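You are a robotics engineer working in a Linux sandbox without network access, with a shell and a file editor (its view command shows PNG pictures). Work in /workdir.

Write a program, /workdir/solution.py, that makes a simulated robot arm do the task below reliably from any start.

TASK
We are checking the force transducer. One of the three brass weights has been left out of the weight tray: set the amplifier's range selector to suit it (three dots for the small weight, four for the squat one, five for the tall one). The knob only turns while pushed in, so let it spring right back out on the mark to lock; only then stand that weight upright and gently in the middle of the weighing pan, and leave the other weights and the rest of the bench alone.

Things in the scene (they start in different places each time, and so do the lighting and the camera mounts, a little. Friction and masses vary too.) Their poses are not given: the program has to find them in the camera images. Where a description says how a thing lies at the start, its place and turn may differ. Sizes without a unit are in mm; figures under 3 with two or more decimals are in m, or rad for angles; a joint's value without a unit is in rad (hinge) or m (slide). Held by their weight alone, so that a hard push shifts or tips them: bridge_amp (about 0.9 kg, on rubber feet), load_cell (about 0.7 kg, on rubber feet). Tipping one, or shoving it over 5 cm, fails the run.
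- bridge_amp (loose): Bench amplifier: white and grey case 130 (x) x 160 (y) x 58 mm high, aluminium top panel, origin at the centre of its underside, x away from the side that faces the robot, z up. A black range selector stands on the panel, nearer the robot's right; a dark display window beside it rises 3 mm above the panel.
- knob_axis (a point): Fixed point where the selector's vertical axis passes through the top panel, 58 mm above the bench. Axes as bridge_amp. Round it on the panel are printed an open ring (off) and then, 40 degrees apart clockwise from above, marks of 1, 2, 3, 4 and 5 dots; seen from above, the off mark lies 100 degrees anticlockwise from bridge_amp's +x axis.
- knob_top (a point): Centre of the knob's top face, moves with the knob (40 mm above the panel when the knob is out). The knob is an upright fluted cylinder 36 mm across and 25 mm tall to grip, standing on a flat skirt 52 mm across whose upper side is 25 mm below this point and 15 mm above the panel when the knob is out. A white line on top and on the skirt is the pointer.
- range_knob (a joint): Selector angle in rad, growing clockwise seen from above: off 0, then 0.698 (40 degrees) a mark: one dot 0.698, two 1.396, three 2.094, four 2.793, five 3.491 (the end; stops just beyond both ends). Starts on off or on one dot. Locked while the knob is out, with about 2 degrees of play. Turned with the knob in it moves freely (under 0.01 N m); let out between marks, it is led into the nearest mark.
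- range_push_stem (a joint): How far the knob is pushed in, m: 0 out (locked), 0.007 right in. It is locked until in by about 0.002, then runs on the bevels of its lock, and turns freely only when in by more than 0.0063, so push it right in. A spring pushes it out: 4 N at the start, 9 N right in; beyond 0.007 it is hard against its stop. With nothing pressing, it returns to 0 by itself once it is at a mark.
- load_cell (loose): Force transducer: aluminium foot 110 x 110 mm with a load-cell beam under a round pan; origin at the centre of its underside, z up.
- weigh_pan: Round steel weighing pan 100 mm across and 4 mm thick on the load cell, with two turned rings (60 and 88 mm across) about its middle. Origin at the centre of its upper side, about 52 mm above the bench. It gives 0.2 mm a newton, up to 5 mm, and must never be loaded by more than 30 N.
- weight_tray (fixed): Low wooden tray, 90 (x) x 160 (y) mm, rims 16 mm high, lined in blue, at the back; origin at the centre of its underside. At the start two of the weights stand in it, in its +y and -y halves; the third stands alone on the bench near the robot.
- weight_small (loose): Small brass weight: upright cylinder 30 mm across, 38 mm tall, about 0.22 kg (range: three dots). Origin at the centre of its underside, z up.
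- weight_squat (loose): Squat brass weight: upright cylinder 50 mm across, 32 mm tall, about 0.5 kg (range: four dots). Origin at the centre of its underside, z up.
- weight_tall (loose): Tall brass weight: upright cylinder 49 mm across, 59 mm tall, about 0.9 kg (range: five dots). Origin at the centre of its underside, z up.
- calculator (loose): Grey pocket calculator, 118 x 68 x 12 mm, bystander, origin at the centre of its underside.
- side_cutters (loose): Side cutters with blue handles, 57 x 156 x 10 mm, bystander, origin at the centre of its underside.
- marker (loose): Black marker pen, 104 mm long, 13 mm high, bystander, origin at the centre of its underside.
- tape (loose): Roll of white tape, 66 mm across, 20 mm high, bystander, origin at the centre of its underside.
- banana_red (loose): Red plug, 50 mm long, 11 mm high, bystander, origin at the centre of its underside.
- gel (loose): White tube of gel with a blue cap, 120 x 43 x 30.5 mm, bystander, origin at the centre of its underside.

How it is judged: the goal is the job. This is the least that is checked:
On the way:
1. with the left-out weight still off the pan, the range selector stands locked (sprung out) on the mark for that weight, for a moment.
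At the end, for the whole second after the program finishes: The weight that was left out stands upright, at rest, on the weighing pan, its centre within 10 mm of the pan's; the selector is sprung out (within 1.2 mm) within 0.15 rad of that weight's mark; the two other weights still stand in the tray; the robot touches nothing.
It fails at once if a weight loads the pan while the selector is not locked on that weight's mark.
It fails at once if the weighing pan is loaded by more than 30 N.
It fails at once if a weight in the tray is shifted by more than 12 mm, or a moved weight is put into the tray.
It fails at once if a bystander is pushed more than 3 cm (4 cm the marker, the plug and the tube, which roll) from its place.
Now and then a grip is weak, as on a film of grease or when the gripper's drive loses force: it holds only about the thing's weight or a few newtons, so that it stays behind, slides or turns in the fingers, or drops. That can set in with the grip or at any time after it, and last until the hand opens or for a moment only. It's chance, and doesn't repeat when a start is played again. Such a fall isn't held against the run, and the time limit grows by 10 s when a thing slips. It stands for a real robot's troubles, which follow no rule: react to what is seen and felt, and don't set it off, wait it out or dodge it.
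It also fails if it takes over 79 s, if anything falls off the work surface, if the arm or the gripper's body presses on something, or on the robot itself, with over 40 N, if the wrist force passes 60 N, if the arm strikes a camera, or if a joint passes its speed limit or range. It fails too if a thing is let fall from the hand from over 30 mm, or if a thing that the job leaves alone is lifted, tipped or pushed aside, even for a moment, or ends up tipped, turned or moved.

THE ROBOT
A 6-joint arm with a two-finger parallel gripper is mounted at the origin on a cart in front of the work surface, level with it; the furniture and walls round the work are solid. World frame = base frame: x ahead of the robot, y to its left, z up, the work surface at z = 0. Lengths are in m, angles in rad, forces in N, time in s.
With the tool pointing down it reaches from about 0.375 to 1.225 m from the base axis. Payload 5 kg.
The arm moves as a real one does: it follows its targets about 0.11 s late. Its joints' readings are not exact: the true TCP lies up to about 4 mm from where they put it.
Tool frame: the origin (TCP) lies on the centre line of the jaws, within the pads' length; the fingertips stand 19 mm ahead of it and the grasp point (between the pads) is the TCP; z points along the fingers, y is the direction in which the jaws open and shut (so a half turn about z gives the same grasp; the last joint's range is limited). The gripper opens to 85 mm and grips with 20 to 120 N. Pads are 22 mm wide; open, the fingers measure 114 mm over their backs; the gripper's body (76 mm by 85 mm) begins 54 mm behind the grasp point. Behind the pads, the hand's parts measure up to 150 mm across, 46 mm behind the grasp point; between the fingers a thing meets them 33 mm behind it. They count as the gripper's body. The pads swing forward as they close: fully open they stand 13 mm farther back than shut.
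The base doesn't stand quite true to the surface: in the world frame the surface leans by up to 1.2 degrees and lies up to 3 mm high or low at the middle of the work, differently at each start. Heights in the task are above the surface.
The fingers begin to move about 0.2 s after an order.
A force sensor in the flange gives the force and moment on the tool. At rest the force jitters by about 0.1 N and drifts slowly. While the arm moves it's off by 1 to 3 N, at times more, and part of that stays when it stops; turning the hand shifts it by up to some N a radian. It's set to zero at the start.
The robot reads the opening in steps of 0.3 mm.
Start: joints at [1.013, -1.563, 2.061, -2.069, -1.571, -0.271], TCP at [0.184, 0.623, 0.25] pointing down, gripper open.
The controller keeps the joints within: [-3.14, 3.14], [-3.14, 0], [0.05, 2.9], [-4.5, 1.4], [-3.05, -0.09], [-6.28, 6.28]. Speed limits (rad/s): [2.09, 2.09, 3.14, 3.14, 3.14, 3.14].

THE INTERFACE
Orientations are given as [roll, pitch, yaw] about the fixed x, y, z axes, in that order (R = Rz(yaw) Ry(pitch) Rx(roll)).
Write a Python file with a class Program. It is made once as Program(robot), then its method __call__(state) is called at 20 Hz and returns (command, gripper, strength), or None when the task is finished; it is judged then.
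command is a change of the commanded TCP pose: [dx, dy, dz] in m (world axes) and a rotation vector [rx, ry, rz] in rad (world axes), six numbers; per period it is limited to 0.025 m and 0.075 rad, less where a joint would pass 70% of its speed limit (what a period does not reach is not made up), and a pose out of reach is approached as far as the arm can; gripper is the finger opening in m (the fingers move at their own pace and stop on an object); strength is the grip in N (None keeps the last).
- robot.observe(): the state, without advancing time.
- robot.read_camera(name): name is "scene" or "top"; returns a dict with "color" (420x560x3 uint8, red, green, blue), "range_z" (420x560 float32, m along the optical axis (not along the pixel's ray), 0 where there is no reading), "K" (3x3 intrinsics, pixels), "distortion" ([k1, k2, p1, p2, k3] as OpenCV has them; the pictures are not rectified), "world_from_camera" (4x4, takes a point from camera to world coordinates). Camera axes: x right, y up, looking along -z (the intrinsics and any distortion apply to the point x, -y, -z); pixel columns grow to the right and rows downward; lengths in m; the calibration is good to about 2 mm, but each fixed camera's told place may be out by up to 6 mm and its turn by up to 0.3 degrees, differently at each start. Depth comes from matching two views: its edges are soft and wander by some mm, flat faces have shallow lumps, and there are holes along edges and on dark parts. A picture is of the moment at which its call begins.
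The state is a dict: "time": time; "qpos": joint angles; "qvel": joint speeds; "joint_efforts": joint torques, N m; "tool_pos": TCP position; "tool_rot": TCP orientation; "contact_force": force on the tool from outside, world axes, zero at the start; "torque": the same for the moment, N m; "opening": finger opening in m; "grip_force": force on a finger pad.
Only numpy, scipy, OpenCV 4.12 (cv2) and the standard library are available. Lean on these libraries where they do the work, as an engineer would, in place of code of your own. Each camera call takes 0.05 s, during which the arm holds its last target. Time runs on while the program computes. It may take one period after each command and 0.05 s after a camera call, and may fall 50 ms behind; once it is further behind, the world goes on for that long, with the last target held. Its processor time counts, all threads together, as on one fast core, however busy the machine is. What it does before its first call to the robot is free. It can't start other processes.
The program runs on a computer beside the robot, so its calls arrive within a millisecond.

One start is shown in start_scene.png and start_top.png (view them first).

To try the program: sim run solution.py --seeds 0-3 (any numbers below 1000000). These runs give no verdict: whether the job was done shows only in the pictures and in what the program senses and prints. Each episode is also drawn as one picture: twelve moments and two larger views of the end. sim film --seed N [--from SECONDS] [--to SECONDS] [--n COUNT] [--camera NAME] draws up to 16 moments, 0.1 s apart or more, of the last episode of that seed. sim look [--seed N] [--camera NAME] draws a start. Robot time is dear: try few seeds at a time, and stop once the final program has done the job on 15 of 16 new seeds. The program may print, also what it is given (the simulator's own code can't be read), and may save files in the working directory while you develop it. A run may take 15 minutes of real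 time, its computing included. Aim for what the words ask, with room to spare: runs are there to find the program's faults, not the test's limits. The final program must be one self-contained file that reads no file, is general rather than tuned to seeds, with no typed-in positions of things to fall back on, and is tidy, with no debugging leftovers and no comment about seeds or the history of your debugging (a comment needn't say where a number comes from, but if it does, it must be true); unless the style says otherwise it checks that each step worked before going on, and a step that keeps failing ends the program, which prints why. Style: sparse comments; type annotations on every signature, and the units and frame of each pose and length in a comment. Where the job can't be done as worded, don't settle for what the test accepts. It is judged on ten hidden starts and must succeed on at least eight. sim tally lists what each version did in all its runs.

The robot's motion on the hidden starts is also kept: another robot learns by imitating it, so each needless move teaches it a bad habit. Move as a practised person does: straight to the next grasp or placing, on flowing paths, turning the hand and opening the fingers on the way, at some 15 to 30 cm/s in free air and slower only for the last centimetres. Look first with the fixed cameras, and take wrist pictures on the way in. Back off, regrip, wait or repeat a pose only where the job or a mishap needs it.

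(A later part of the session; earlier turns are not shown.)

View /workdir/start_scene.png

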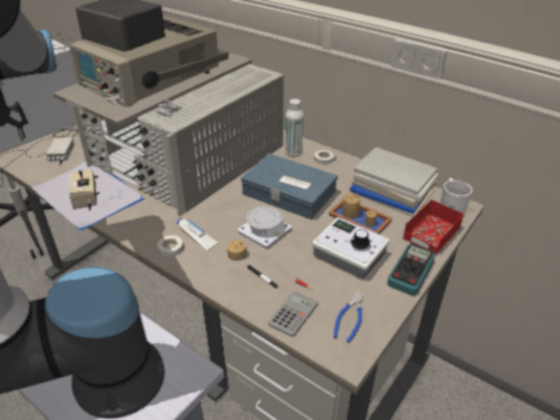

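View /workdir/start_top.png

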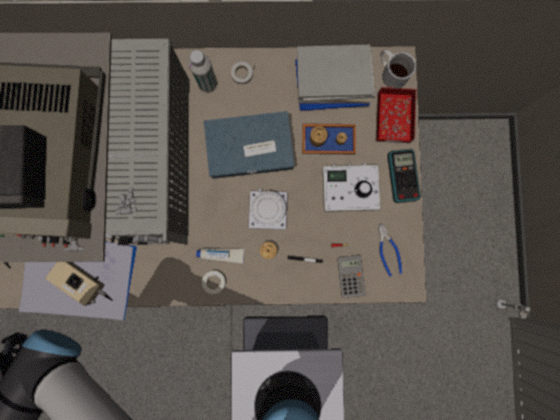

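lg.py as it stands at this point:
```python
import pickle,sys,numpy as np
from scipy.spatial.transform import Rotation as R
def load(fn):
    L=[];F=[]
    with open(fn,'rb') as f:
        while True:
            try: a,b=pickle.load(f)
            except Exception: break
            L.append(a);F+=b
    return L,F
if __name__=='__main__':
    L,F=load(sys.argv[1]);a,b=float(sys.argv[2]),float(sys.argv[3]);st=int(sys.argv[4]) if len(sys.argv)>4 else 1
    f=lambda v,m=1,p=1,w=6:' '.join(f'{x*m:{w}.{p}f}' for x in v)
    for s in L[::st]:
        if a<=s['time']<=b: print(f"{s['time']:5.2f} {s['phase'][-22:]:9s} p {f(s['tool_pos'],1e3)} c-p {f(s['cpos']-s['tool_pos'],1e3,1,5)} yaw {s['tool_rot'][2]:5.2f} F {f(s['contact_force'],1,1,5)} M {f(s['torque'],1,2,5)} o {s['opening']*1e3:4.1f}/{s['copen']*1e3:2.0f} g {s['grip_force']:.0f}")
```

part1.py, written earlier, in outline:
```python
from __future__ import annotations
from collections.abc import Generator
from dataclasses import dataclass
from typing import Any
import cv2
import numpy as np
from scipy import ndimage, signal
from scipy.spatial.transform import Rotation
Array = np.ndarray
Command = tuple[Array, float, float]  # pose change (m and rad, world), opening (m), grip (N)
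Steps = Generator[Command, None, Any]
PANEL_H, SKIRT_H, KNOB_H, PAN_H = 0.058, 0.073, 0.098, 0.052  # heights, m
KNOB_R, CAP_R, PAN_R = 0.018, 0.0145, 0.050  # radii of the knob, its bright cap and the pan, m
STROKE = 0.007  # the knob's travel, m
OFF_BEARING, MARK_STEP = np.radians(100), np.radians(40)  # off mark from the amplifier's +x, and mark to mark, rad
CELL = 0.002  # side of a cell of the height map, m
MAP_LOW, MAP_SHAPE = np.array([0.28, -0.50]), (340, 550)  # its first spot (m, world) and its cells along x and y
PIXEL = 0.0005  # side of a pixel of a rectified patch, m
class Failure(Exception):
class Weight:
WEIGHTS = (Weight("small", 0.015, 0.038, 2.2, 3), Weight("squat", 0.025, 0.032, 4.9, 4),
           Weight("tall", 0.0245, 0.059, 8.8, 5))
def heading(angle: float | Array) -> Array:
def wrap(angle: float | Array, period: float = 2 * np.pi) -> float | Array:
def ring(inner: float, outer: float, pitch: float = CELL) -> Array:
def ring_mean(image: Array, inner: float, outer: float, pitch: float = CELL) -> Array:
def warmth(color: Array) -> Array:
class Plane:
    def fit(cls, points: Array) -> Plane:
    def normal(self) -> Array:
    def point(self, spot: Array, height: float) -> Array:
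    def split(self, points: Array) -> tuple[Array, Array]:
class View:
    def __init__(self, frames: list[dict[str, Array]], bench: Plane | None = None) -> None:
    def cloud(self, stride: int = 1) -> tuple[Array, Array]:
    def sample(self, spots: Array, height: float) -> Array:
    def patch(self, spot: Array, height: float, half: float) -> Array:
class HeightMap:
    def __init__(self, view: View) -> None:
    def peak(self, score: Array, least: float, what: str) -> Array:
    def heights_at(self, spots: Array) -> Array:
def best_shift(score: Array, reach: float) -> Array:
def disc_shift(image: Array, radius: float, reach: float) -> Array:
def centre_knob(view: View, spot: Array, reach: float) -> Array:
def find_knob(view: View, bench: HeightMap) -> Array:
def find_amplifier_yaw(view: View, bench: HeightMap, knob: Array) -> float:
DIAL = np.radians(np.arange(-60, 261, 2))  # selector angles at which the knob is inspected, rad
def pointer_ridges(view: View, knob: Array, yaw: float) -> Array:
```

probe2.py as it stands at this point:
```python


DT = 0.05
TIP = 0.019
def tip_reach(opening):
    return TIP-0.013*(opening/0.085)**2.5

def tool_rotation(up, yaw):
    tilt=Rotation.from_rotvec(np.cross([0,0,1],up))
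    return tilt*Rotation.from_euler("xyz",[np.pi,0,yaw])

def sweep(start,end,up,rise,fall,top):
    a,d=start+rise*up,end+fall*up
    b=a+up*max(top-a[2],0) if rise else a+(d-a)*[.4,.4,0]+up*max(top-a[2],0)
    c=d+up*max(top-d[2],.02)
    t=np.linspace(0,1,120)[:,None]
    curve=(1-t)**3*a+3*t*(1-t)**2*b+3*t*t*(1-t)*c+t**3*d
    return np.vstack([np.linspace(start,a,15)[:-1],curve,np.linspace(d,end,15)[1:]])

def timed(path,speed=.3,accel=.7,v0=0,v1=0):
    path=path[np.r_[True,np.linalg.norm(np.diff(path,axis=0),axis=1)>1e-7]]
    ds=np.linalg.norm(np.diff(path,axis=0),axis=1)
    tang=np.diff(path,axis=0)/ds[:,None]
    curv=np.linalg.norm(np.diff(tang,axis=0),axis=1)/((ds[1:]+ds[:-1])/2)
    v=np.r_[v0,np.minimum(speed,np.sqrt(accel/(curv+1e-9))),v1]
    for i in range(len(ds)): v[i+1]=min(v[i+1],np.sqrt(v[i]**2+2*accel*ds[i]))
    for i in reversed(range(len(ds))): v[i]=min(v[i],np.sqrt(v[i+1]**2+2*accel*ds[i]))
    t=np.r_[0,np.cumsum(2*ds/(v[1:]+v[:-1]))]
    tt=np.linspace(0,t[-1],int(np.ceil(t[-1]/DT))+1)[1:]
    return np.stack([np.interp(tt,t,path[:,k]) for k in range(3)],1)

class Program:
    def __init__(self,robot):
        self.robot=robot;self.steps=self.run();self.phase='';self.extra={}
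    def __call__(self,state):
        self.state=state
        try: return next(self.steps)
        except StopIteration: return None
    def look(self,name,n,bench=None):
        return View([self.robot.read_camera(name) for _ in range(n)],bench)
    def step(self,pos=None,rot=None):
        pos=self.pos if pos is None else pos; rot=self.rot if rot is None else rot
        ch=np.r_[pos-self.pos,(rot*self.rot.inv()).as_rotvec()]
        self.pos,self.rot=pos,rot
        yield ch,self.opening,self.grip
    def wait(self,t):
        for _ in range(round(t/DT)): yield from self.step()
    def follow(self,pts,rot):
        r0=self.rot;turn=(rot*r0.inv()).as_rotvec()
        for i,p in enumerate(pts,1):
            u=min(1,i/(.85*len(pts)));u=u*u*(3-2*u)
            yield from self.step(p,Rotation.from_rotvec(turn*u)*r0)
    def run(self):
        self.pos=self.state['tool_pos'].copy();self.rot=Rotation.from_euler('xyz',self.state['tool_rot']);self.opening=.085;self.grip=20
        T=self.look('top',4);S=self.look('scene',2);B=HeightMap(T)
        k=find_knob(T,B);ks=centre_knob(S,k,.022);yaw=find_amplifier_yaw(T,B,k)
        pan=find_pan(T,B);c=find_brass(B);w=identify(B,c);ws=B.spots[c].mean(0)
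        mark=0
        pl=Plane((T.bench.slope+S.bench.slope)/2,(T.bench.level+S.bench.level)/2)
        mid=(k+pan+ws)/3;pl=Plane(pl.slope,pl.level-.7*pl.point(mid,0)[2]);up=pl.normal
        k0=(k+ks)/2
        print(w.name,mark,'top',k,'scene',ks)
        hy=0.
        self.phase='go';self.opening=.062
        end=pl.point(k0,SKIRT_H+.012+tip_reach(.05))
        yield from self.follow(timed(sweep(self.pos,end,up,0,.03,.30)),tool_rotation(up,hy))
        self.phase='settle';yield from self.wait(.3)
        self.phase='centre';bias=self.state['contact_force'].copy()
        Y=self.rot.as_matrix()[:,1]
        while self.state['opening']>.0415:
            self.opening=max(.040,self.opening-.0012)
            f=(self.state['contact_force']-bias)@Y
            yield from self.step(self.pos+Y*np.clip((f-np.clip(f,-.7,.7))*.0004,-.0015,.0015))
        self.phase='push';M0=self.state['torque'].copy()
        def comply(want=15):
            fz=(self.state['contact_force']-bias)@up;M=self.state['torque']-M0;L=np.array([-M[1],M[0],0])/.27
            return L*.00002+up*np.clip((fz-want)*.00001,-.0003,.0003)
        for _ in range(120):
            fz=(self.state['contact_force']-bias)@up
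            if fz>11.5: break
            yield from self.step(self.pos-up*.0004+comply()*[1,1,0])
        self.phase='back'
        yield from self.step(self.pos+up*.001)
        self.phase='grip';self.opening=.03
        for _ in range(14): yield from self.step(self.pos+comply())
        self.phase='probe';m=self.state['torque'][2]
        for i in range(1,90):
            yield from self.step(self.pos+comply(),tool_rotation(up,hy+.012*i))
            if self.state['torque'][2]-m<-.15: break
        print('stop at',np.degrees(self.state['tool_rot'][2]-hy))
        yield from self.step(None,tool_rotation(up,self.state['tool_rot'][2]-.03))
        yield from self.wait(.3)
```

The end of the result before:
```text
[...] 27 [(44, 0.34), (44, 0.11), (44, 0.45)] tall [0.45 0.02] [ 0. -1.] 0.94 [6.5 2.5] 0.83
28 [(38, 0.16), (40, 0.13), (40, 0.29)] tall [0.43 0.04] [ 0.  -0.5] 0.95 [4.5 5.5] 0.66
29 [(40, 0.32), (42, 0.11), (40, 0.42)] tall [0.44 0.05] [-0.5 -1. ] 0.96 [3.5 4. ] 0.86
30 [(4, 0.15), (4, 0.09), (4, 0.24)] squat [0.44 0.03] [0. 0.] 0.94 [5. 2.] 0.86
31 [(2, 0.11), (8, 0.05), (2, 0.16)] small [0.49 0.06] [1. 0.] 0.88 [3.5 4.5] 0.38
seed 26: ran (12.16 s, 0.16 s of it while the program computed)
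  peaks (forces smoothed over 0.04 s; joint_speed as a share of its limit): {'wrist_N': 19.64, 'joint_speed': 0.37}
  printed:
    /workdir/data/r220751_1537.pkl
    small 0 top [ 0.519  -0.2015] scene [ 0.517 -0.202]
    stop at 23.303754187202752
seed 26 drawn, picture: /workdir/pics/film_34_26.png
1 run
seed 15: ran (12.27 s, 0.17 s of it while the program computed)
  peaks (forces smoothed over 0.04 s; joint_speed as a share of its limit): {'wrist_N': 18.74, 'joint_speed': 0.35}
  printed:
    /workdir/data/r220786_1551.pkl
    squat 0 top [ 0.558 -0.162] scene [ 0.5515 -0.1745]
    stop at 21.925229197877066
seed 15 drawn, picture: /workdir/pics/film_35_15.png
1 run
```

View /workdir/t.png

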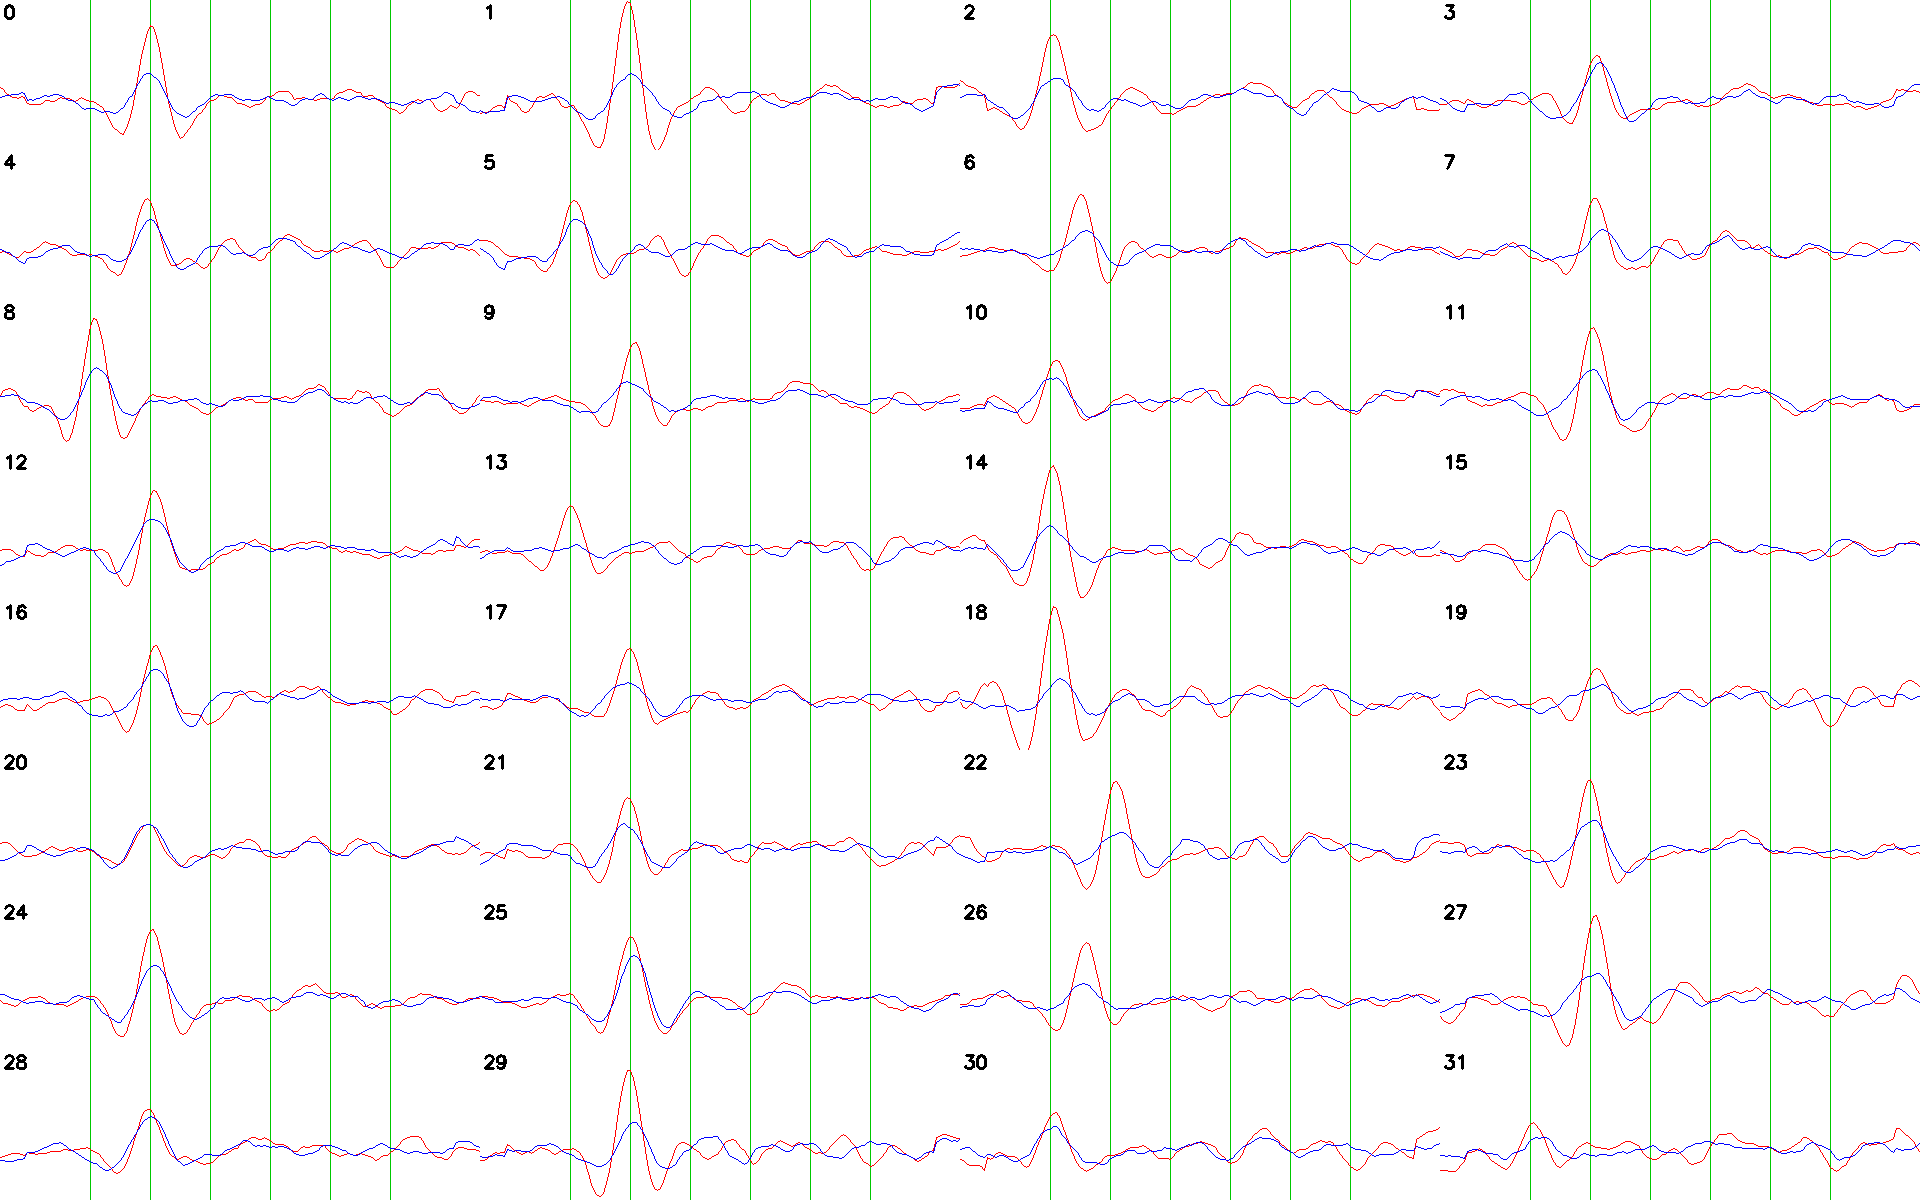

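```bash
cd /workdir; python3 lg.py data/r220751_1537.pkl 5.6 11.3 | awk 'NR%2==0 || /push/' | tail -n +15|cut -c1-140; echo;  python3 lg.py data/r220786_1551.pkl 4.6 9.5 |awk 'NR%2==0'
```

```text
 6.31 push      p  518.2 -201.4   95.3 c-p  -0.0  -0.0  -1.2 yaw -0.00 F  -0.4  -0.0   0.5 M  0.02  0.01  0.01 o 40.0/40 g 0
 6.36 push      p  518.2 -201.4   94.9 c-p  -0.0   0.0  -1.2 yaw -0.00 F  -0.0  -0.3   0.9 M  0.02  0.01  0.01 o 40.0/40 g 0
 6.41 push      p  518.2 -201.4   94.5 c-p  -0.0   0.0  -1.2 yaw  0.00 F  -0.3  -0.5   0.7 M  0.03  0.01  0.00 o 40.0/40 g 0
 6.46 push      p  518.2 -201.4   94.1 c-p  -0.0  -0.0  -1.2 yaw  0.00 F   0.1  -0.1   0.4 M  0.02 -0.00  0.00 o 40.0/40 g 0
 6.51 push      p  518.2 -201.4   93.7 c-p  -0.0   0.0  -1.2 yaw -0.00 F   0.1  -0.2   0.4 M  0.03  0.00  0.01 o 40.0/40 g 0
 6.56 push      p  518.2 -201.4   93.3 c-p   0.0  -0.0  -1.2 yaw -0.00 F  -0.2  -0.1   0.6 M  0.02  0.01  0.01 o 40.0/40 g 0
 6.61 push      p  518.2 -201.4   92.9 c-p  -0.0  -0.0  -1.2 yaw -0.00 F  -0.5  -0.2   0.3 M  0.03  0.01  0.00 o 40.0/40 g 0
 6.66 push      p  518.2 -201.4   92.5 c-p  -0.0   0.0  -1.2 yaw -0.00 F  -1.0  -0.6   0.1 M  0.02  0.00  0.01 o 40.0/40 g 0
 6.71 push      p  518.2 -201.4   92.1 c-p  -0.0   0.0  -1.2 yaw -0.00 F  -0.3  -0.4   0.2 M  0.02 -0.01  0.01 o 40.0/40 g 0
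 6.76 push      p  518.2 -201.4   91.7 c-p  -0.0  -0.0  -1.2 yaw -0.00 F  -0.3  -0.3   0.0 M  0.02 -0.00  0.00 o 40.0/40 g 0
 6.81 push      p  518.2 -201.4   91.3 c-p  -0.0  -0.0  -1.2 yaw -0.00 F   0.0  -0.1   0.3 M  0.02 -0.00  0.01 o 40.0/40 g 0
 6.86 push      p  518.2 -201.4   90.9 c-p  -0.0  -0.0  -1.2 yaw -0.00 F  -0.5  -0.3  -0.3 M  0.02 -0.00  0.00 o 40.0/40 g 0
 6.91 push      p  518.2 -201.4   90.5 c-p  -0.0  -0.0  -1.2 yaw  0.00 F  -0.4   0.1   0.2 M  0.02  0.01  0.00 o 40.0/40 g 0
 6.96 push      p  518.2 -201.4   90.1 c-p  -0.0  -0.0  -1.2 yaw -0.00 F  -0.2  -0.8   0.4 M  0.02  0.01  0.01 o 40.0/40 g 0
 7.01 push      p  518.2 -201.4   89.7 c-p   0.0  -0.0  -1.2 yaw  0.00 F  -0.2  -0.4   0.1 M  0.03 -0.00  0.01 o 40.0/40 g 0
 7.06 push      p  518.2 -201.4   89.3 c-p  -0.0  -0.0  -1.2 yaw  0.00 F   0.3  -1.3   0.3 M  0.02  0.01  0.01 o 40.0/40 g 0
 7.11 push      p  518.1 -201.4   88.9 c-p   0.0  -0.0  -1.2 yaw -0.00 F   0.1  -0.7   0.6 M  0.02  0.00  0.01 o 40.0/40 g 0
 7.16 push      p  518.2 -201.4   88.5 c-p  -0.0  -0.0  -1.2 yaw -0.00 F  -0.0  -0.7   0.5 M  0.01  0.01  0.02 o 40.0/40 g 0
 7.21 push      p  518.1 -201.4   88.1 c-p  -0.0  -0.0  -1.2 yaw -0.00 F  -0.5  -0.2   0.0 M  0.02  0.00  0.01 o 40.0/40 g 0
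 7.26 push      p  518.1 -201.4   87.7 c-p   0.0  -0.0  -1.2 yaw -0.00 F  -0.4  -0.5   0.3 M  0.02 -0.00  0.01 o 40.0/40 g 0
 7.31 push      p  518.1 -201.4   87.3 c-p   0.0  -0.0  -1.2 yaw -0.00 F  -0.1  -1.2   0.1 M  0.02  0.01  0.03 o 40.0/40 g 0
 7.36 push      p  518.1 -201.4   86.9 c-p   0.0  -0.0  -1.2 yaw -0.00 F   0.2  -0.7   0.2 M  0.02  0.00  0.02 o 40.0/40 g 0
 7.41 push      p  518.1 -201.4   86.5 c-p   0.0  -0.0  -1.2 yaw -0.00 F  -0.7  -0.5   0.3 M  0.02  0.01  0.02 o 40.0/40 g 0
 7.46 push      p  518.1 -201.4   86.1 c-p  -0.0  -0.0  -1.2 yaw -0.00 F  -0.3  -0.9   0.4 M  0.02  0.01  0.02 o 40.0/40 g 0
 7.51 push      p  518.1 -201.5   85.7 c-p  -0.0   0.0  -1.2 yaw -0.00 F  -0.2  -0.6   0.8 M  0.01  0.01  0.02 o 40.0/40 g 0
 7.56 push      p  518.1 -201.5   85.3 c-p  -0.0  -0.0  -1.2 yaw -0.00 F  -0.6  -1.2   0.7 M  0.01  0.02  0.02 o 40.0/40 g 0
 7.61 push      p  518.1 -201.5   84.9 c-p  -0.0   0.0  -1.2 yaw -0.00 F  -0.9  -0.9   2.3 M -0.06  0.19  0.01 o 40.0/40 g 1
 7.66 push      p  518.2 -201.5   84.5 c-p  -0.1   0.1  -1.3 yaw -0.00 F  -2.5   0.6   5.7 M  0.33  0.64  0.00 o 40.0/40 g 3
 7.71 push      p  518.2 -201.5   84.2 c-p  -0.2   0.1  -1.4 yaw -0.00 F  -2.9   1.5   7.2 M  0.46  0.82 -0.00 o 40.0/40 g 3
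 7.76 push      p  518.2 -201.6   83.8 c-p  -0.2   0.2  -1.4 yaw  0.00 F  -3.3   1.3   7.4 M  0.51  0.87 -0.01 o 40.0/40 g 4
 7.81 push      p  518.2 -201.6   83.5 c-p  -0.3   0.2  -1.4 yaw  0.00 F  -3.2   1.6   8.0 M  0.52  0.82 -0.00 o 40.0/40 g 4
 7.86 push      p  518.2 -201.5   83.1 c-p  -0.3   0.2  -1.5 yaw  0.00 F  -2.7   1.7   8.5 M  0.50  0.75 -0.00 o 40.0/40 g 4
 7.91 push      p  518.1 -201.5   82.7 c-p  -0.4   0.3  -1.5 yaw  0.00 F  -2.4   1.6   8.1 M  0.47  0.67 -0.00 o 40.0/40 g 4
 7.96 back      p  518.1 -201.5   82.4 c-p  -0.3   0.3  -0.2 yaw  0.00 F  -3.3   1.7  12.6 M  0.61  0.97  0.01 o 40.0/40 g 7
 8.06 grip      p  518.2 -201.6   82.4 c-p  -0.6   0.5  -0.1 yaw  0.00 F  -4.5   2.9  14.6 M  0.96  1.28  0.01 o 40.0/30 g 7
 8.16 grip      p  518.0 -201.5   82.6 c-p  -0.5   0.4  -0.5 yaw  0.00 F  -0.8   0.1   8.0 M  0.22  0.14  0.02 o 40.0/30 g 4
 8.26 grip      p  518.2 -201.9   83.0 c-p  -0.7   0.9  -0.9 yaw -0.00 F  -2.7  -0.1  15.3 M  0.47  0.73  0.01 o 35.4/30 g 22
 8.36 grip      p  518.2 -201.8   83.0 c-p  -0.8   0.7  -0.9 yaw -0.00 F  -2.7  -2.5  14.7 M -0.48  0.64 -0.02 o 35.4/30 g 22
 8.46 grip      p  518.2 -201.9   83.0 c-p  -0.9   0.7  -0.9 yaw -0.00 F  -1.4  -1.8  14.7 M -0.35  0.36 -0.01 o 35.4/30 g 22
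 8.56 grip      p  518.1 -201.9   83.0 c-p  -0.9   0.7  -1.0 yaw -0.00 F  -1.2  -1.2  14.2 M -0.16  0.14 -0.00 o 35.4/30 g 22
 8.66 grip      p  518.1 -201.9   83.0 c-p  -0.9   0.7  -1.0 yaw -0.00 F  -0.7  -0.9  14.8 M -0.01  0.04  0.01 o 35.4/30 g 22
 8.76 probe     p  518.1 -201.9   83.0 c-p  -0.9   0.7  -1.0 yaw  0.00 F  -0.6  -0.9  15.0 M  0.02  0.03 -0.00 o 35.4/30 g 22
 8.86 probe     p  518.1 -202.0   83.0 c-p  -0.9   0.7  -1.0 yaw  0.01 F  -0.4  -2.1  13.8 M -0.39  0.03 -0.01 o 35.4/30 g 22
 8.96 probe     p  518.1 -202.1   83.0 c-p  -0.9   0.7  -1.0 yaw  0.04 F  -0.9  -3.3  13.3 M -0.90  0.02 -0.04 o 35.4/30 g 22
 9.06 probe     p  518.1 -202.3   83.0 c-p  -0.9   0.7  -1.1 yaw  0.06 F  -0.2  -4.4  13.4 M -1.16  0.05 -0.05 o 35.4/30 g 22
 9.16 probe     p  518.1 -202.5   83.0 c-p  -0.9   0.7  -1.1 yaw  0.08 F  -0.9  -4.5  13.1 M -1.23  0.08 -0.06 o 35.4/30 g 22
 9.26 probe     p  518.2 -202.7   83.0 c-p  -0.9   0.8  -1.1 yaw  0.11 F  -1.1  -5.5  13.8 M -1.25  0.08 -0.06 o 35.4/30 g 22
 9.36 probe     p  518.2 -202.9   83.0 c-p  -1.0   0.8  -1.2 yaw  0.13 F  -0.6  -5.2  14.1 M -1.25  0.05 -0.05 o 35.4/30 g 22
 9.46 probe     p  518.2 -203.1   83.0 c-p  -1.0   0.8  -1.2 yaw  0.15 F  -0.6  -4.9  14.6 M -1.24 -0.01 -0.05 o 35.4/30 g 22
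 9.56 probe     p  518.2 -203.3   83.0 c-p  -1.0   0.8  -1.2 yaw  0.18 F  -0.2  -4.6  14.5 M -1.25 -0.11 -0.06 o 35.4/30 g 22
 9.66 probe     p  518.2 -203.5   83.0 c-p  -1.0   0.8  -1.2 yaw  0.20 F  -0.4  -5.0  14.6 M -1.29 -0.16 -0.04 o 35.4/30 g 22
 9.76 probe     p  518.3 -203.7   83.0 c-p  -1.0   0.8  -1.2 yaw  0.23 F   0.3  -5.0  14.9 M -1.29 -0.21 -0.05 o 35.4/30 g 22
 9.86 probe     p  518.3 -203.9   83.0 c-p  -1.0   0.8  -1.2 yaw  0.25 F   0.1  -4.8  14.4 M -1.29 -0.27 -0.06 o 35.4/30 g 22
 9.96 probe     p  518.4 -204.1   83.0 c-p  -1.0   0.8  -1.2 yaw  0.27 F   0.5  -4.9  14.3 M -1.29 -0.31 -0.06 o 35.4/30 g 22
10.06 probe     p  518.4 -204.3   83.0 c-p  -1.0   0.9  -1.3 yaw  0.30 F   1.1  -4.4  14.5 M -1.27 -0.32 -0.06 o 35.4/30 g 22
10.16 probe     p  518.5 -204.5   83.0 c-p  -1.0   0.9  -1.3 yaw  0.32 F   0.9  -5.8  15.1 M -1.26 -0.32 -0.06 o 35.4/30 g 22
10.26 probe     p  518.5 -204.7   83.0 c-p  -1.0   0.9  -1.3 yaw  0.35 F   0.6  -4.8  14.7 M -1.25 -0.38 -0.05 o 35.4/30 g 22
10.36 probe     p  518.6 -204.9   83.0 c-p  -1.0   0.9  -1.3 yaw  0.37 F   2.0  -5.6  14.8 M -1.26 -0.43 -0.06 o 35.4/30 g 22
10.46 probe     p  518.7 -205.1   83.0 c-p  -1.0   0.9  -1.3 yaw  0.39 F   1.4  -5.0  15.1 M -1.25 -0.48 -0.06 o 35.4/30 g 22
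10.56 probe     p  518.8 -205.3   83.0 c-p  -1.1   1.1  -1.3 yaw  0.42 F   0.7  -3.7  15.2 M -1.04 -0.46 -0.41 o 35.4/30 g 23
10.66 probe     p  518.7 -205.2   82.9 c-p  -1.1   1.0  -1.2 yaw  0.39 F  -0.2  -0.8  19.3 M -0.11  0.11 -0.01 o 35.4/30 g 24
10.76 probe     p  518.7 -205.2   82.9 c-p  -1.1   0.9  -1.2 yaw  0.38 F  -1.5  -0.2  19.3 M  0.06  0.21 -0.01 o 35.4/30 g 24
10.86 probe     p  518.7 -205.1   82.9 c-p  -1.1   0.9  -1.2 yaw  0.38 F  -0.9  -0.1  19.2 M  0.08  0.22 -0.00 o 35.4/30 g 24

 4.67 centre    p  554.0 -170.2   97.6 c-p   0.0  -0.0   0.0 yaw -0.00 F   1.1  -3.7   0.9 M  0.08  0.02 -0.11 o 62.0/56 g 0
 4.78 centre    p  554.0 -170.2   97.6 c-p   0.0  -0.0   0.0 yaw -0.00 F   1.4  -3.7   0.7 M  0.09  0.02 -0.10 o 59.6/54 g 0
 4.88 centre    p  554.0 -170.2   97.6 c-p   0.0  -0.0   0.0 yaw -0.00 F   1.6  -3.2   0.7 M  0.08  0.02 -0.10 o 57.1/51 g 0
 4.97 centre    p  554.0 -170.2   97.6 c-p   0.0  -0.0  -0.0 yaw -0.00 F   1.1  -3.3   0.7 M  0.09  0.03 -0.10 o 54.9/49 g 0
 5.08 centre    p  554.0 -170.2   97.6 c-p  -0.0  -0.0   0.0 yaw -0.00 F   1.8  -3.7   1.0 M  0.08  0.02 -0.11 o 52.5/46 g 0
 5.17 centre    p  554.0 -170.2   97.6 c-p   0.0  -0.0   0.0 yaw -0.00 F   1.3  -3.4   0.8 M  0.08  0.03 -0.11 o 50.0/44 g 0
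 5.28 centre    p  554.0 -170.2   97.6 c-p   0.0  -0.0   0.0 yaw -0.00 F   1.3  -3.8   0.5 M  0.08  0.02 -0.11 o 47.6/42 g 0
 5.38 centre    p  554.0 -170.0   97.6 c-p   0.0   1.7   0.1 yaw  0.00 F   1.2   1.6   3.3 M  1.61  0.07 -0.07 o 45.4/40 g 3
 5.47 centre    p  554.1 -169.0   97.6 c-p  -0.0   3.7   0.1 yaw  0.00 F   0.6   1.0   4.6 M  1.45  0.16 -0.07 o 43.0/40 g 2
 5.58 push      p  554.1 -166.8   97.7 c-p  -0.0   1.7  -0.4 yaw -0.00 F   1.4  -2.6  -0.1 M  0.10  0.03 -0.11 o 40.5/40 g 0
 5.67 push      p  554.0 -165.4   97.6 c-p   0.0   0.4  -1.0 yaw  0.00 F   2.1  -3.6  -0.1 M  0.10  0.04 -0.12 o 40.0/40 g 0
 5.78 push      p  554.1 -165.1   97.0 c-p   0.0   0.1  -1.2 yaw -0.00 F   1.8  -3.7   0.5 M  0.08  0.04 -0.11 o 40.0/40 g 0
 5.88 push      p  554.1 -165.1   96.2 c-p   0.0   0.0  -1.2 yaw -0.00 F   1.6  -3.6   0.2 M  0.09  0.03 -0.13 o 40.0/40 g 0
 5.97 push      p  554.1 -165.0   95.4 c-p   0.0   0.0  -1.2 yaw -0.00 F   1.6  -3.9   0.4 M  0.08  0.04 -0.11 o 40.0/40 g 0
 6.08 push      p  554.1 -165.0   94.6 c-p   0.0   0.0  -1.2 yaw -0.00 F   1.5  -3.3   0.5 M  0.09  0.03 -0.11 o 40.0/40 g 0
 6.17 push      p  554.1 -165.0   93.8 c-p   0.0   0.0  -1.2 yaw -0.00 F   1.6  -3.4   0.9 M  0.09  0.03 -0.11 o 40.0/40 g 0
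 6.28 push      p  554.1 -165.0   93.0 c-p   0.0   0.0  -1.2 yaw -0.00 F   2.2  -3.6   1.2 M  0.08  0.03 -0.11 o 40.0/40 g 0
 6.38 push      p  554.1 -165.0   92.2 c-p   0.0   0.0  -1.2 yaw -0.00 F   1.8  -3.7   1.1 M  0.08  0.04 -0.11 o 40.0/40 g 0
 6.47 push      p  554.1 -164.9   91.4 c-p   0.0   0.0  -1.2 yaw -0.00 F   2.2  -3.7   0.3 M  0.07  0.04 -0.11 o 40.0/40 g 0
 6.58 push      p  554.1 -164.9   90.6 c-p   0.0   0.0  -1.2 yaw -0.00 F   1.6  -3.2   0.3 M  0.08  0.03 -0.11 o 40.0/40 g 0
 6.67 push      p  554.1 -164.9   89.8 c-p   0.0   0.0  -1.2 yaw -0.00 F   1.8  -3.2   0.7 M  0.08  0.03 -0.11 o 40.0/40 g 0
 6.78 push      p  554.1 -164.9   89.0 c-p   0.0   0.0  -1.2 yaw -0.00 F   1.4  -3.2   0.5 M  0.08  0.04 -0.11 o 40.0/40 g 0
 6.88 push      p  554.1 -164.9   88.2 c-p   0.0   0.0  -1.2 yaw -0.00 F   1.9  -3.1   1.0 M  0.08  0.03 -0.11 o 40.0/40 g 0
 6.97 push      p  554.1 -164.8   87.4 c-p   0.0   0.0  -1.2 yaw -0.00 F   1.7  -3.1   0.5 M  0.08  0.04 -0.11 o 40.0/40 g 0
 7.08 push      p  554.1 -164.8   86.6 c-p   0.0   0.0  -1.2 yaw -0.00 F   1.9  -3.6   1.2 M  0.09  0.04 -0.12 o 40.0/40 g 0
 7.17 push      p  554.1 -164.8   85.8 c-p   0.0   0.0  -1.2 yaw -0.00 F   2.1  -4.0   0.9 M  0.10  0.03 -0.12 o 40.0/40 g 0
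 7.28 push      p  554.2 -164.8   85.0 c-p   0.0   0.0  -1.2 yaw -0.00 F   2.1  -4.0   1.3 M  0.09  0.04 -0.12 o 40.0/40 g 0
 7.38 push      p  554.2 -164.8   84.2 c-p   0.0   0.0  -1.2 yaw -0.00 F   1.9  -3.5   1.0 M  0.09  0.03 -0.12 o 40.0/40 g 0
 7.47 push      p  554.2 -164.7   83.4 c-p   0.0   0.0  -1.2 yaw -0.00 F   1.5  -3.4   0.8 M  0.08  0.03 -0.12 o 40.0/40 g 0
 7.58 push      p  554.2 -164.7   82.6 c-p   0.0   0.0  -1.2 yaw -0.00 F   1.6  -3.3   0.8 M  0.09  0.03 -0.10 o 40.0/40 g 0
 7.67 push      p  554.2 -164.7   81.8 c-p   0.0   0.0  -1.2 yaw -0.00 F   1.2  -3.8   1.0 M  0.08  0.04 -0.11 o 40.0/40 g 0
 7.78 push      p  554.2 -164.7   81.0 c-p   0.0   0.0  -1.2 yaw -0.00 F   1.5  -3.9   1.9 M -0.02  0.11 -0.12 o 40.0/40 g 1
 7.88 push      p  554.2 -164.7   80.3 c-p  -0.1   0.1  -1.3 yaw -0.00 F  -0.6  -2.9   6.3 M  0.36  0.82 -0.08 o 40.0/40 g 3
 7.97 push      p  554.2 -164.7   79.6 c-p  -0.3   0.2  -1.4 yaw -0.00 F  -2.2  -2.2   7.8 M  0.48  0.95 -0.09 o 40.0/40 g 4
 8.07 push      p  554.2 -164.7   78.8 c-p  -0.3   0.2  -1.5 yaw -0.00 F  -1.4  -2.5   8.9 M  0.45  0.84 -0.09 o 40.0/40 g 4
 8.18 back      p  554.2 -164.7   78.1 c-p  -0.4   0.2  -0.2 yaw -0.00 F  -2.2  -2.1  14.1 M  0.53  1.03 -0.09 o 40.0/40 g 7
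 8.28 grip      p  554.2 -164.8   78.1 c-p  -0.6   0.4  -0.1 yaw -0.00 F  -3.4  -1.6  15.2 M  0.83  1.40 -0.08 o 40.0/30 g 7
 8.38 grip      p  554.1 -164.7   78.4 c-p  -0.5   0.4  -0.5 yaw -0.00 F   0.8  -3.6   9.1 M  0.13  0.27 -0.10 o 40.0/30 g 4
 8.47 grip      p  554.1 -164.6   78.5 c-p  -0.7   0.3  -0.7 yaw -0.00 F  -2.7  -6.8  20.3 M -0.36  1.53 -0.12 o 35.4/30 g 23
 8.57 grip      p  554.1 -164.8   78.6 c-p  -0.8   0.5  -0.7 yaw -0.00 F  -1.2  -2.1  16.2 M  0.52  0.92 -0.10 o 35.4/30 g 22
 8.68 grip      p  554.0 -164.8   78.7 c-p  -0.8   0.5  -0.8 yaw -0.00 F   1.2  -2.8  13.8 M  0.37  0.30 -0.12 o 35.4/30 g 21
 8.78 grip      p  554.0 -164.8   78.7 c-p  -0.8   0.5  -0.9 yaw -0.00 F   1.8  -3.6  13.1 M  0.22 -0.01 -0.12 o 35.4/30 g 21
 8.88 grip      p  554.0 -164.8   78.7 c-p  -0.8   0.5  -0.9 yaw -0.00 F   1.9  -3.4  13.6 M  0.22  0.04 -0.12 o 35.4/30 g 21
 8.97 probe     p  554.0 -164.8   78.6 c-p  -0.8   0.6  -0.9 yaw  0.00 F   1.1  -3.1  14.8 M  0.26  0.17 -0.12 o 35.4/30 g 21
 9.07 probe     p  554.0 -164.8   78.6 c-p  -0.8   0.6  -0.9 yaw  0.01 F   1.5  -3.9  14.5 M  0.02  0.20 -0.12 o 35.4/30 g 21
 9.18 probe     p  554.0 -164.9   78.6 c-p  -0.9   0.6  -1.0 yaw  0.04 F   1.6  -4.7  14.3 M -0.31  0.16 -0.13 o 35.4/30 g 21
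 9.28 probe     p  554.0 -165.0   78.6 c-p  -0.9   0.6  -1.0 yaw  0.06 F   1.6  -6.0  13.9 M -0.59  0.16 -0.14 o 35.4/30 g 21
 9.38 probe     p  554.0 -165.1   78.6 c-p  -0.9   0.6  -1.0 yaw  0.08 F   1.0  -5.8  13.6 M -0.70  0.15 -0.13 o 35.4/30 g 21
 9.47 probe     p  554.0 -165.2   78.6 c-p  -0.9   0.6  -1.0 yaw  0.11 F   1.4  -6.1  13.9 M -0.69  0.16 -0.13 o 35.4/30 g 21
```

```bash
cd /workdir; python3 - <<'E'
s=open('probe2.py').read()
a=s.index("        self.phase='go'")
s=s[:a]+'''        end=pl.point(k0,SKIRT_H+.06)
        for i,c in enumerate(self.follow(timed(sweep(self.pos,end,up,0,.03,.30)),tool_rotation(up,hy))):
            if i>35 and i%5==0: self.look('top',1,T.bench)
            yield c
        yield from self.wait(.3);self.look('top',1,T.bench)
        yield from self.step()
'''
open('probe3.py','w').write(s)
E
cat part1.py probe3.py logger.py > dbg.py; sim run dbg.py --seeds 26 | tee o26;  sim run dbg.py --seeds 15 | tee o15; sim run dbg.py --seeds 1 | tee o1
cat > t7.py <<'E'
from lg import *
from part1 import *
np.set_printoptions(precision=1,suppress=True)
ims=[]
for fn in sys.argv[1:]:
    L,F=load(fn);T=View([f[2] for f in F[:4]]);row=[];A=[];b=[]
    for t,n,f in F[6:]:
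        s=min(L,key=lambda s:abs(s['time']-t));V=View([f],T.bench);ax=-R.from_euler('xyz',s['tool_rot']).as_matrix()[:,2]
        p=V.cloud()[0]-s['tool_pos'];al=p@ax;top=np.median(al[np.linalg.norm(p-al[:,None]*ax,axis=1)<.02])
        Lc=.435
        sp,h=T.bench.split(s['tool_pos']+Lc*ax)
        im=V.patch(sp,h,.07);br=im[...,2]-im[...,0];sh=disc_shift(br,.049,.018)
        m=br>.5*np.median(br[120:160,120:160]);sight=T.bench.point(sp,h)-V.origin
        print(round(t,2),s['tool_pos']*1e3,round(top,3),'shift',-sh*1e3,'r',np.sqrt(m.sum()/np.pi).round(1)/2,'obl',(sight[:2]/-sight[2])*100)
        o=im.clip(0,255).astype('u1').copy();cv2.circle(o,tuple((140+sh[::-1]/PIXEL).astype(int).tolist()),98,(255,0,0));row.append(cv2.resize(o[::-1,::-1,::-1],(200,200)))
    ims.append(np.hstack(row[-8:]));print()
cv2.imwrite('t.png',np.vstack(ims))
E
python3 t7.py $(grep -ho '/workdir/data/r.*pkl' o26 o15 o1)
```

View /workdir/t.png

```text
seed 26: ran (6.21 s, 0.16 s of it while the program computed)
  peaks (forces smoothed over 0.04 s; joint_speed as a share of its limit): {'wrist_N': 2.65, 'joint_speed': 0.37}
  printed:
    /workdir/data/r220884_1619.pkl
    small 0 top [ 0.519  -0.2015] scene [ 0.517 -0.202]
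seed 26 drawn, picture: /workdir/pics/film_36_26.png
1 run
seed 15: ran (6.11 s, 0.06 s of it while the program computed)
  peaks (forces smoothed over 0.04 s; joint_speed as a share of its limit): {'wrist_N': 2.65, 'joint_speed': 0.35}
  printed:
    /workdir/data/r220927_1639.pkl
    squat 0 top [ 0.558 -0.162] scene [ 0.5515 -0.1745]
seed 15 drawn, picture: /workdir/pics/film_37_15.png
1 run
seed 1: ran (6.42 s, 0.17 s of it while the program computed)
  peaks (forces smoothed over 0.04 s; joint_speed as a share of its limit): {'wrist_N': 2.73, 'joint_speed': 0.36}
  printed:
    /workdir/data/r220989_1659.pkl
    tall 0 top [ 0.542 -0.225] scene [ 0.5445 -0.234 ]
seed 1 drawn, picture: /workdir/pics/film_38_1.png
1 run
2.46 [373.3 158.4 279.8] 0.323 shift [-6.5 18. ] r 40.15 obl [-2.7 24.9]
2.76 [401.4  88.8 276.6] 0.324 shift [18. 18.] r 38.6 obl [ 1.4 14.7]
3.06 [429.5  19.7 270.4] 0.323 shift [ 2.5 -1. ] r 37.95 obl [5.4 4.7]
3.36 [457.3 -49.  259.7] 0.323 shift [ 8.5 -2.5] r 37.85 obl [ 9.3 -5.1]
3.66 [ 484.6 -116.3  241.8] 0.323 shift [ 11.5 -15.5] r 38.45 obl [ 12.9 -14.3]
3.96 [ 508.8 -176.5  208.9] 0.323 shift [ 18. -17.] r 40.4 obl [ 15.5 -21.6]
4.26 [ 518.1 -200.4  164.4] 0.324 shift [ 18. -18.] r 39.95 obl [ 15.8 -23.4]
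4.81 [ 518.2 -201.2  132.5] 0.323 shift [ 11.5 -18. ] r 40.1 obl [ 15.3 -22.6]

2.36 [392.8 173.2 279.5] 0.328 shift [-4.5 14. ] r 39.0 obl [ 1.3 30.6]
2.66 [424.  105.8 276.3] 0.327 shift [17.5 11. ] r 38.25 obl [ 5.9 20.1]
2.96 [455.1  38.8 269.8] 0.327 shift [18.  15.5] r 37.7 obl [10.3  9.9]
3.26 [486.  -27.6 258.8] 0.327 shift [ 18. -18.] r 37.5 obl [14.6 -0.1]
3.56 [516.3 -92.6 240.2] 0.327 shift [  6. -11.] r 41.2 obl [18.5 -9.4]
3.86 [ 543.1 -149.7  206.4] 0.327 shift [ 16.5 -10.5] r 41.45 obl [ 21.3 -16.7]
4.16 [ 553.4 -170.8  161.6] 0.326 shift [ 18.  -11.5] r 39.85 obl [ 21.4 -18.5]
4.71 [ 553.8 -170.8  130.1] 0.326 shift [14.5 -4.5] r 40.1 obl [ 20.6 -17.8]

2.47 [379.4 165.  280.3] 0.322 shift [-11.  15.] r 40.1 obl [-7.2 24. ]
2.77 [408.5  96.4 278.1] 0.323 shift [12.5 18. ] r 38.9 obl [-2.8 13.7]
3.07 [437.4  28.1 273.5] 0.322 shift [17.5  6. ] r 38.0 obl [1.6 3.4]
3.37 [466.3 -40.  265.4] 0.323 shift [6.  0.5] r 37.65 obl [ 5.9 -6.6]
3.67 [ 494.8 -107.4  252.2] 0.321 shift [  8.5 -13.5] r 38.0 obl [  9.9 -16.2]
3.97 [ 522.2 -172.6  229.5] 0.322 shift [ 13. -18.] r 40.25 obl [ 13.4 -24.7]
4.27 [ 542.  -220.6  190.7] 0.322 shift [-18. -12.] r 43.8 obl [ 15.3 -29.8]
4.57 [ 545.1 -229.7  147.8] 0.322 shift [ 18. -18.] r 44.9 obl [ 14.9 -29.4]
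5.02 [ 545.  -229.8  132.5] 0.321 shift [ 17. -18.] r 45.5 obl [ 14.6 -28.8]
```

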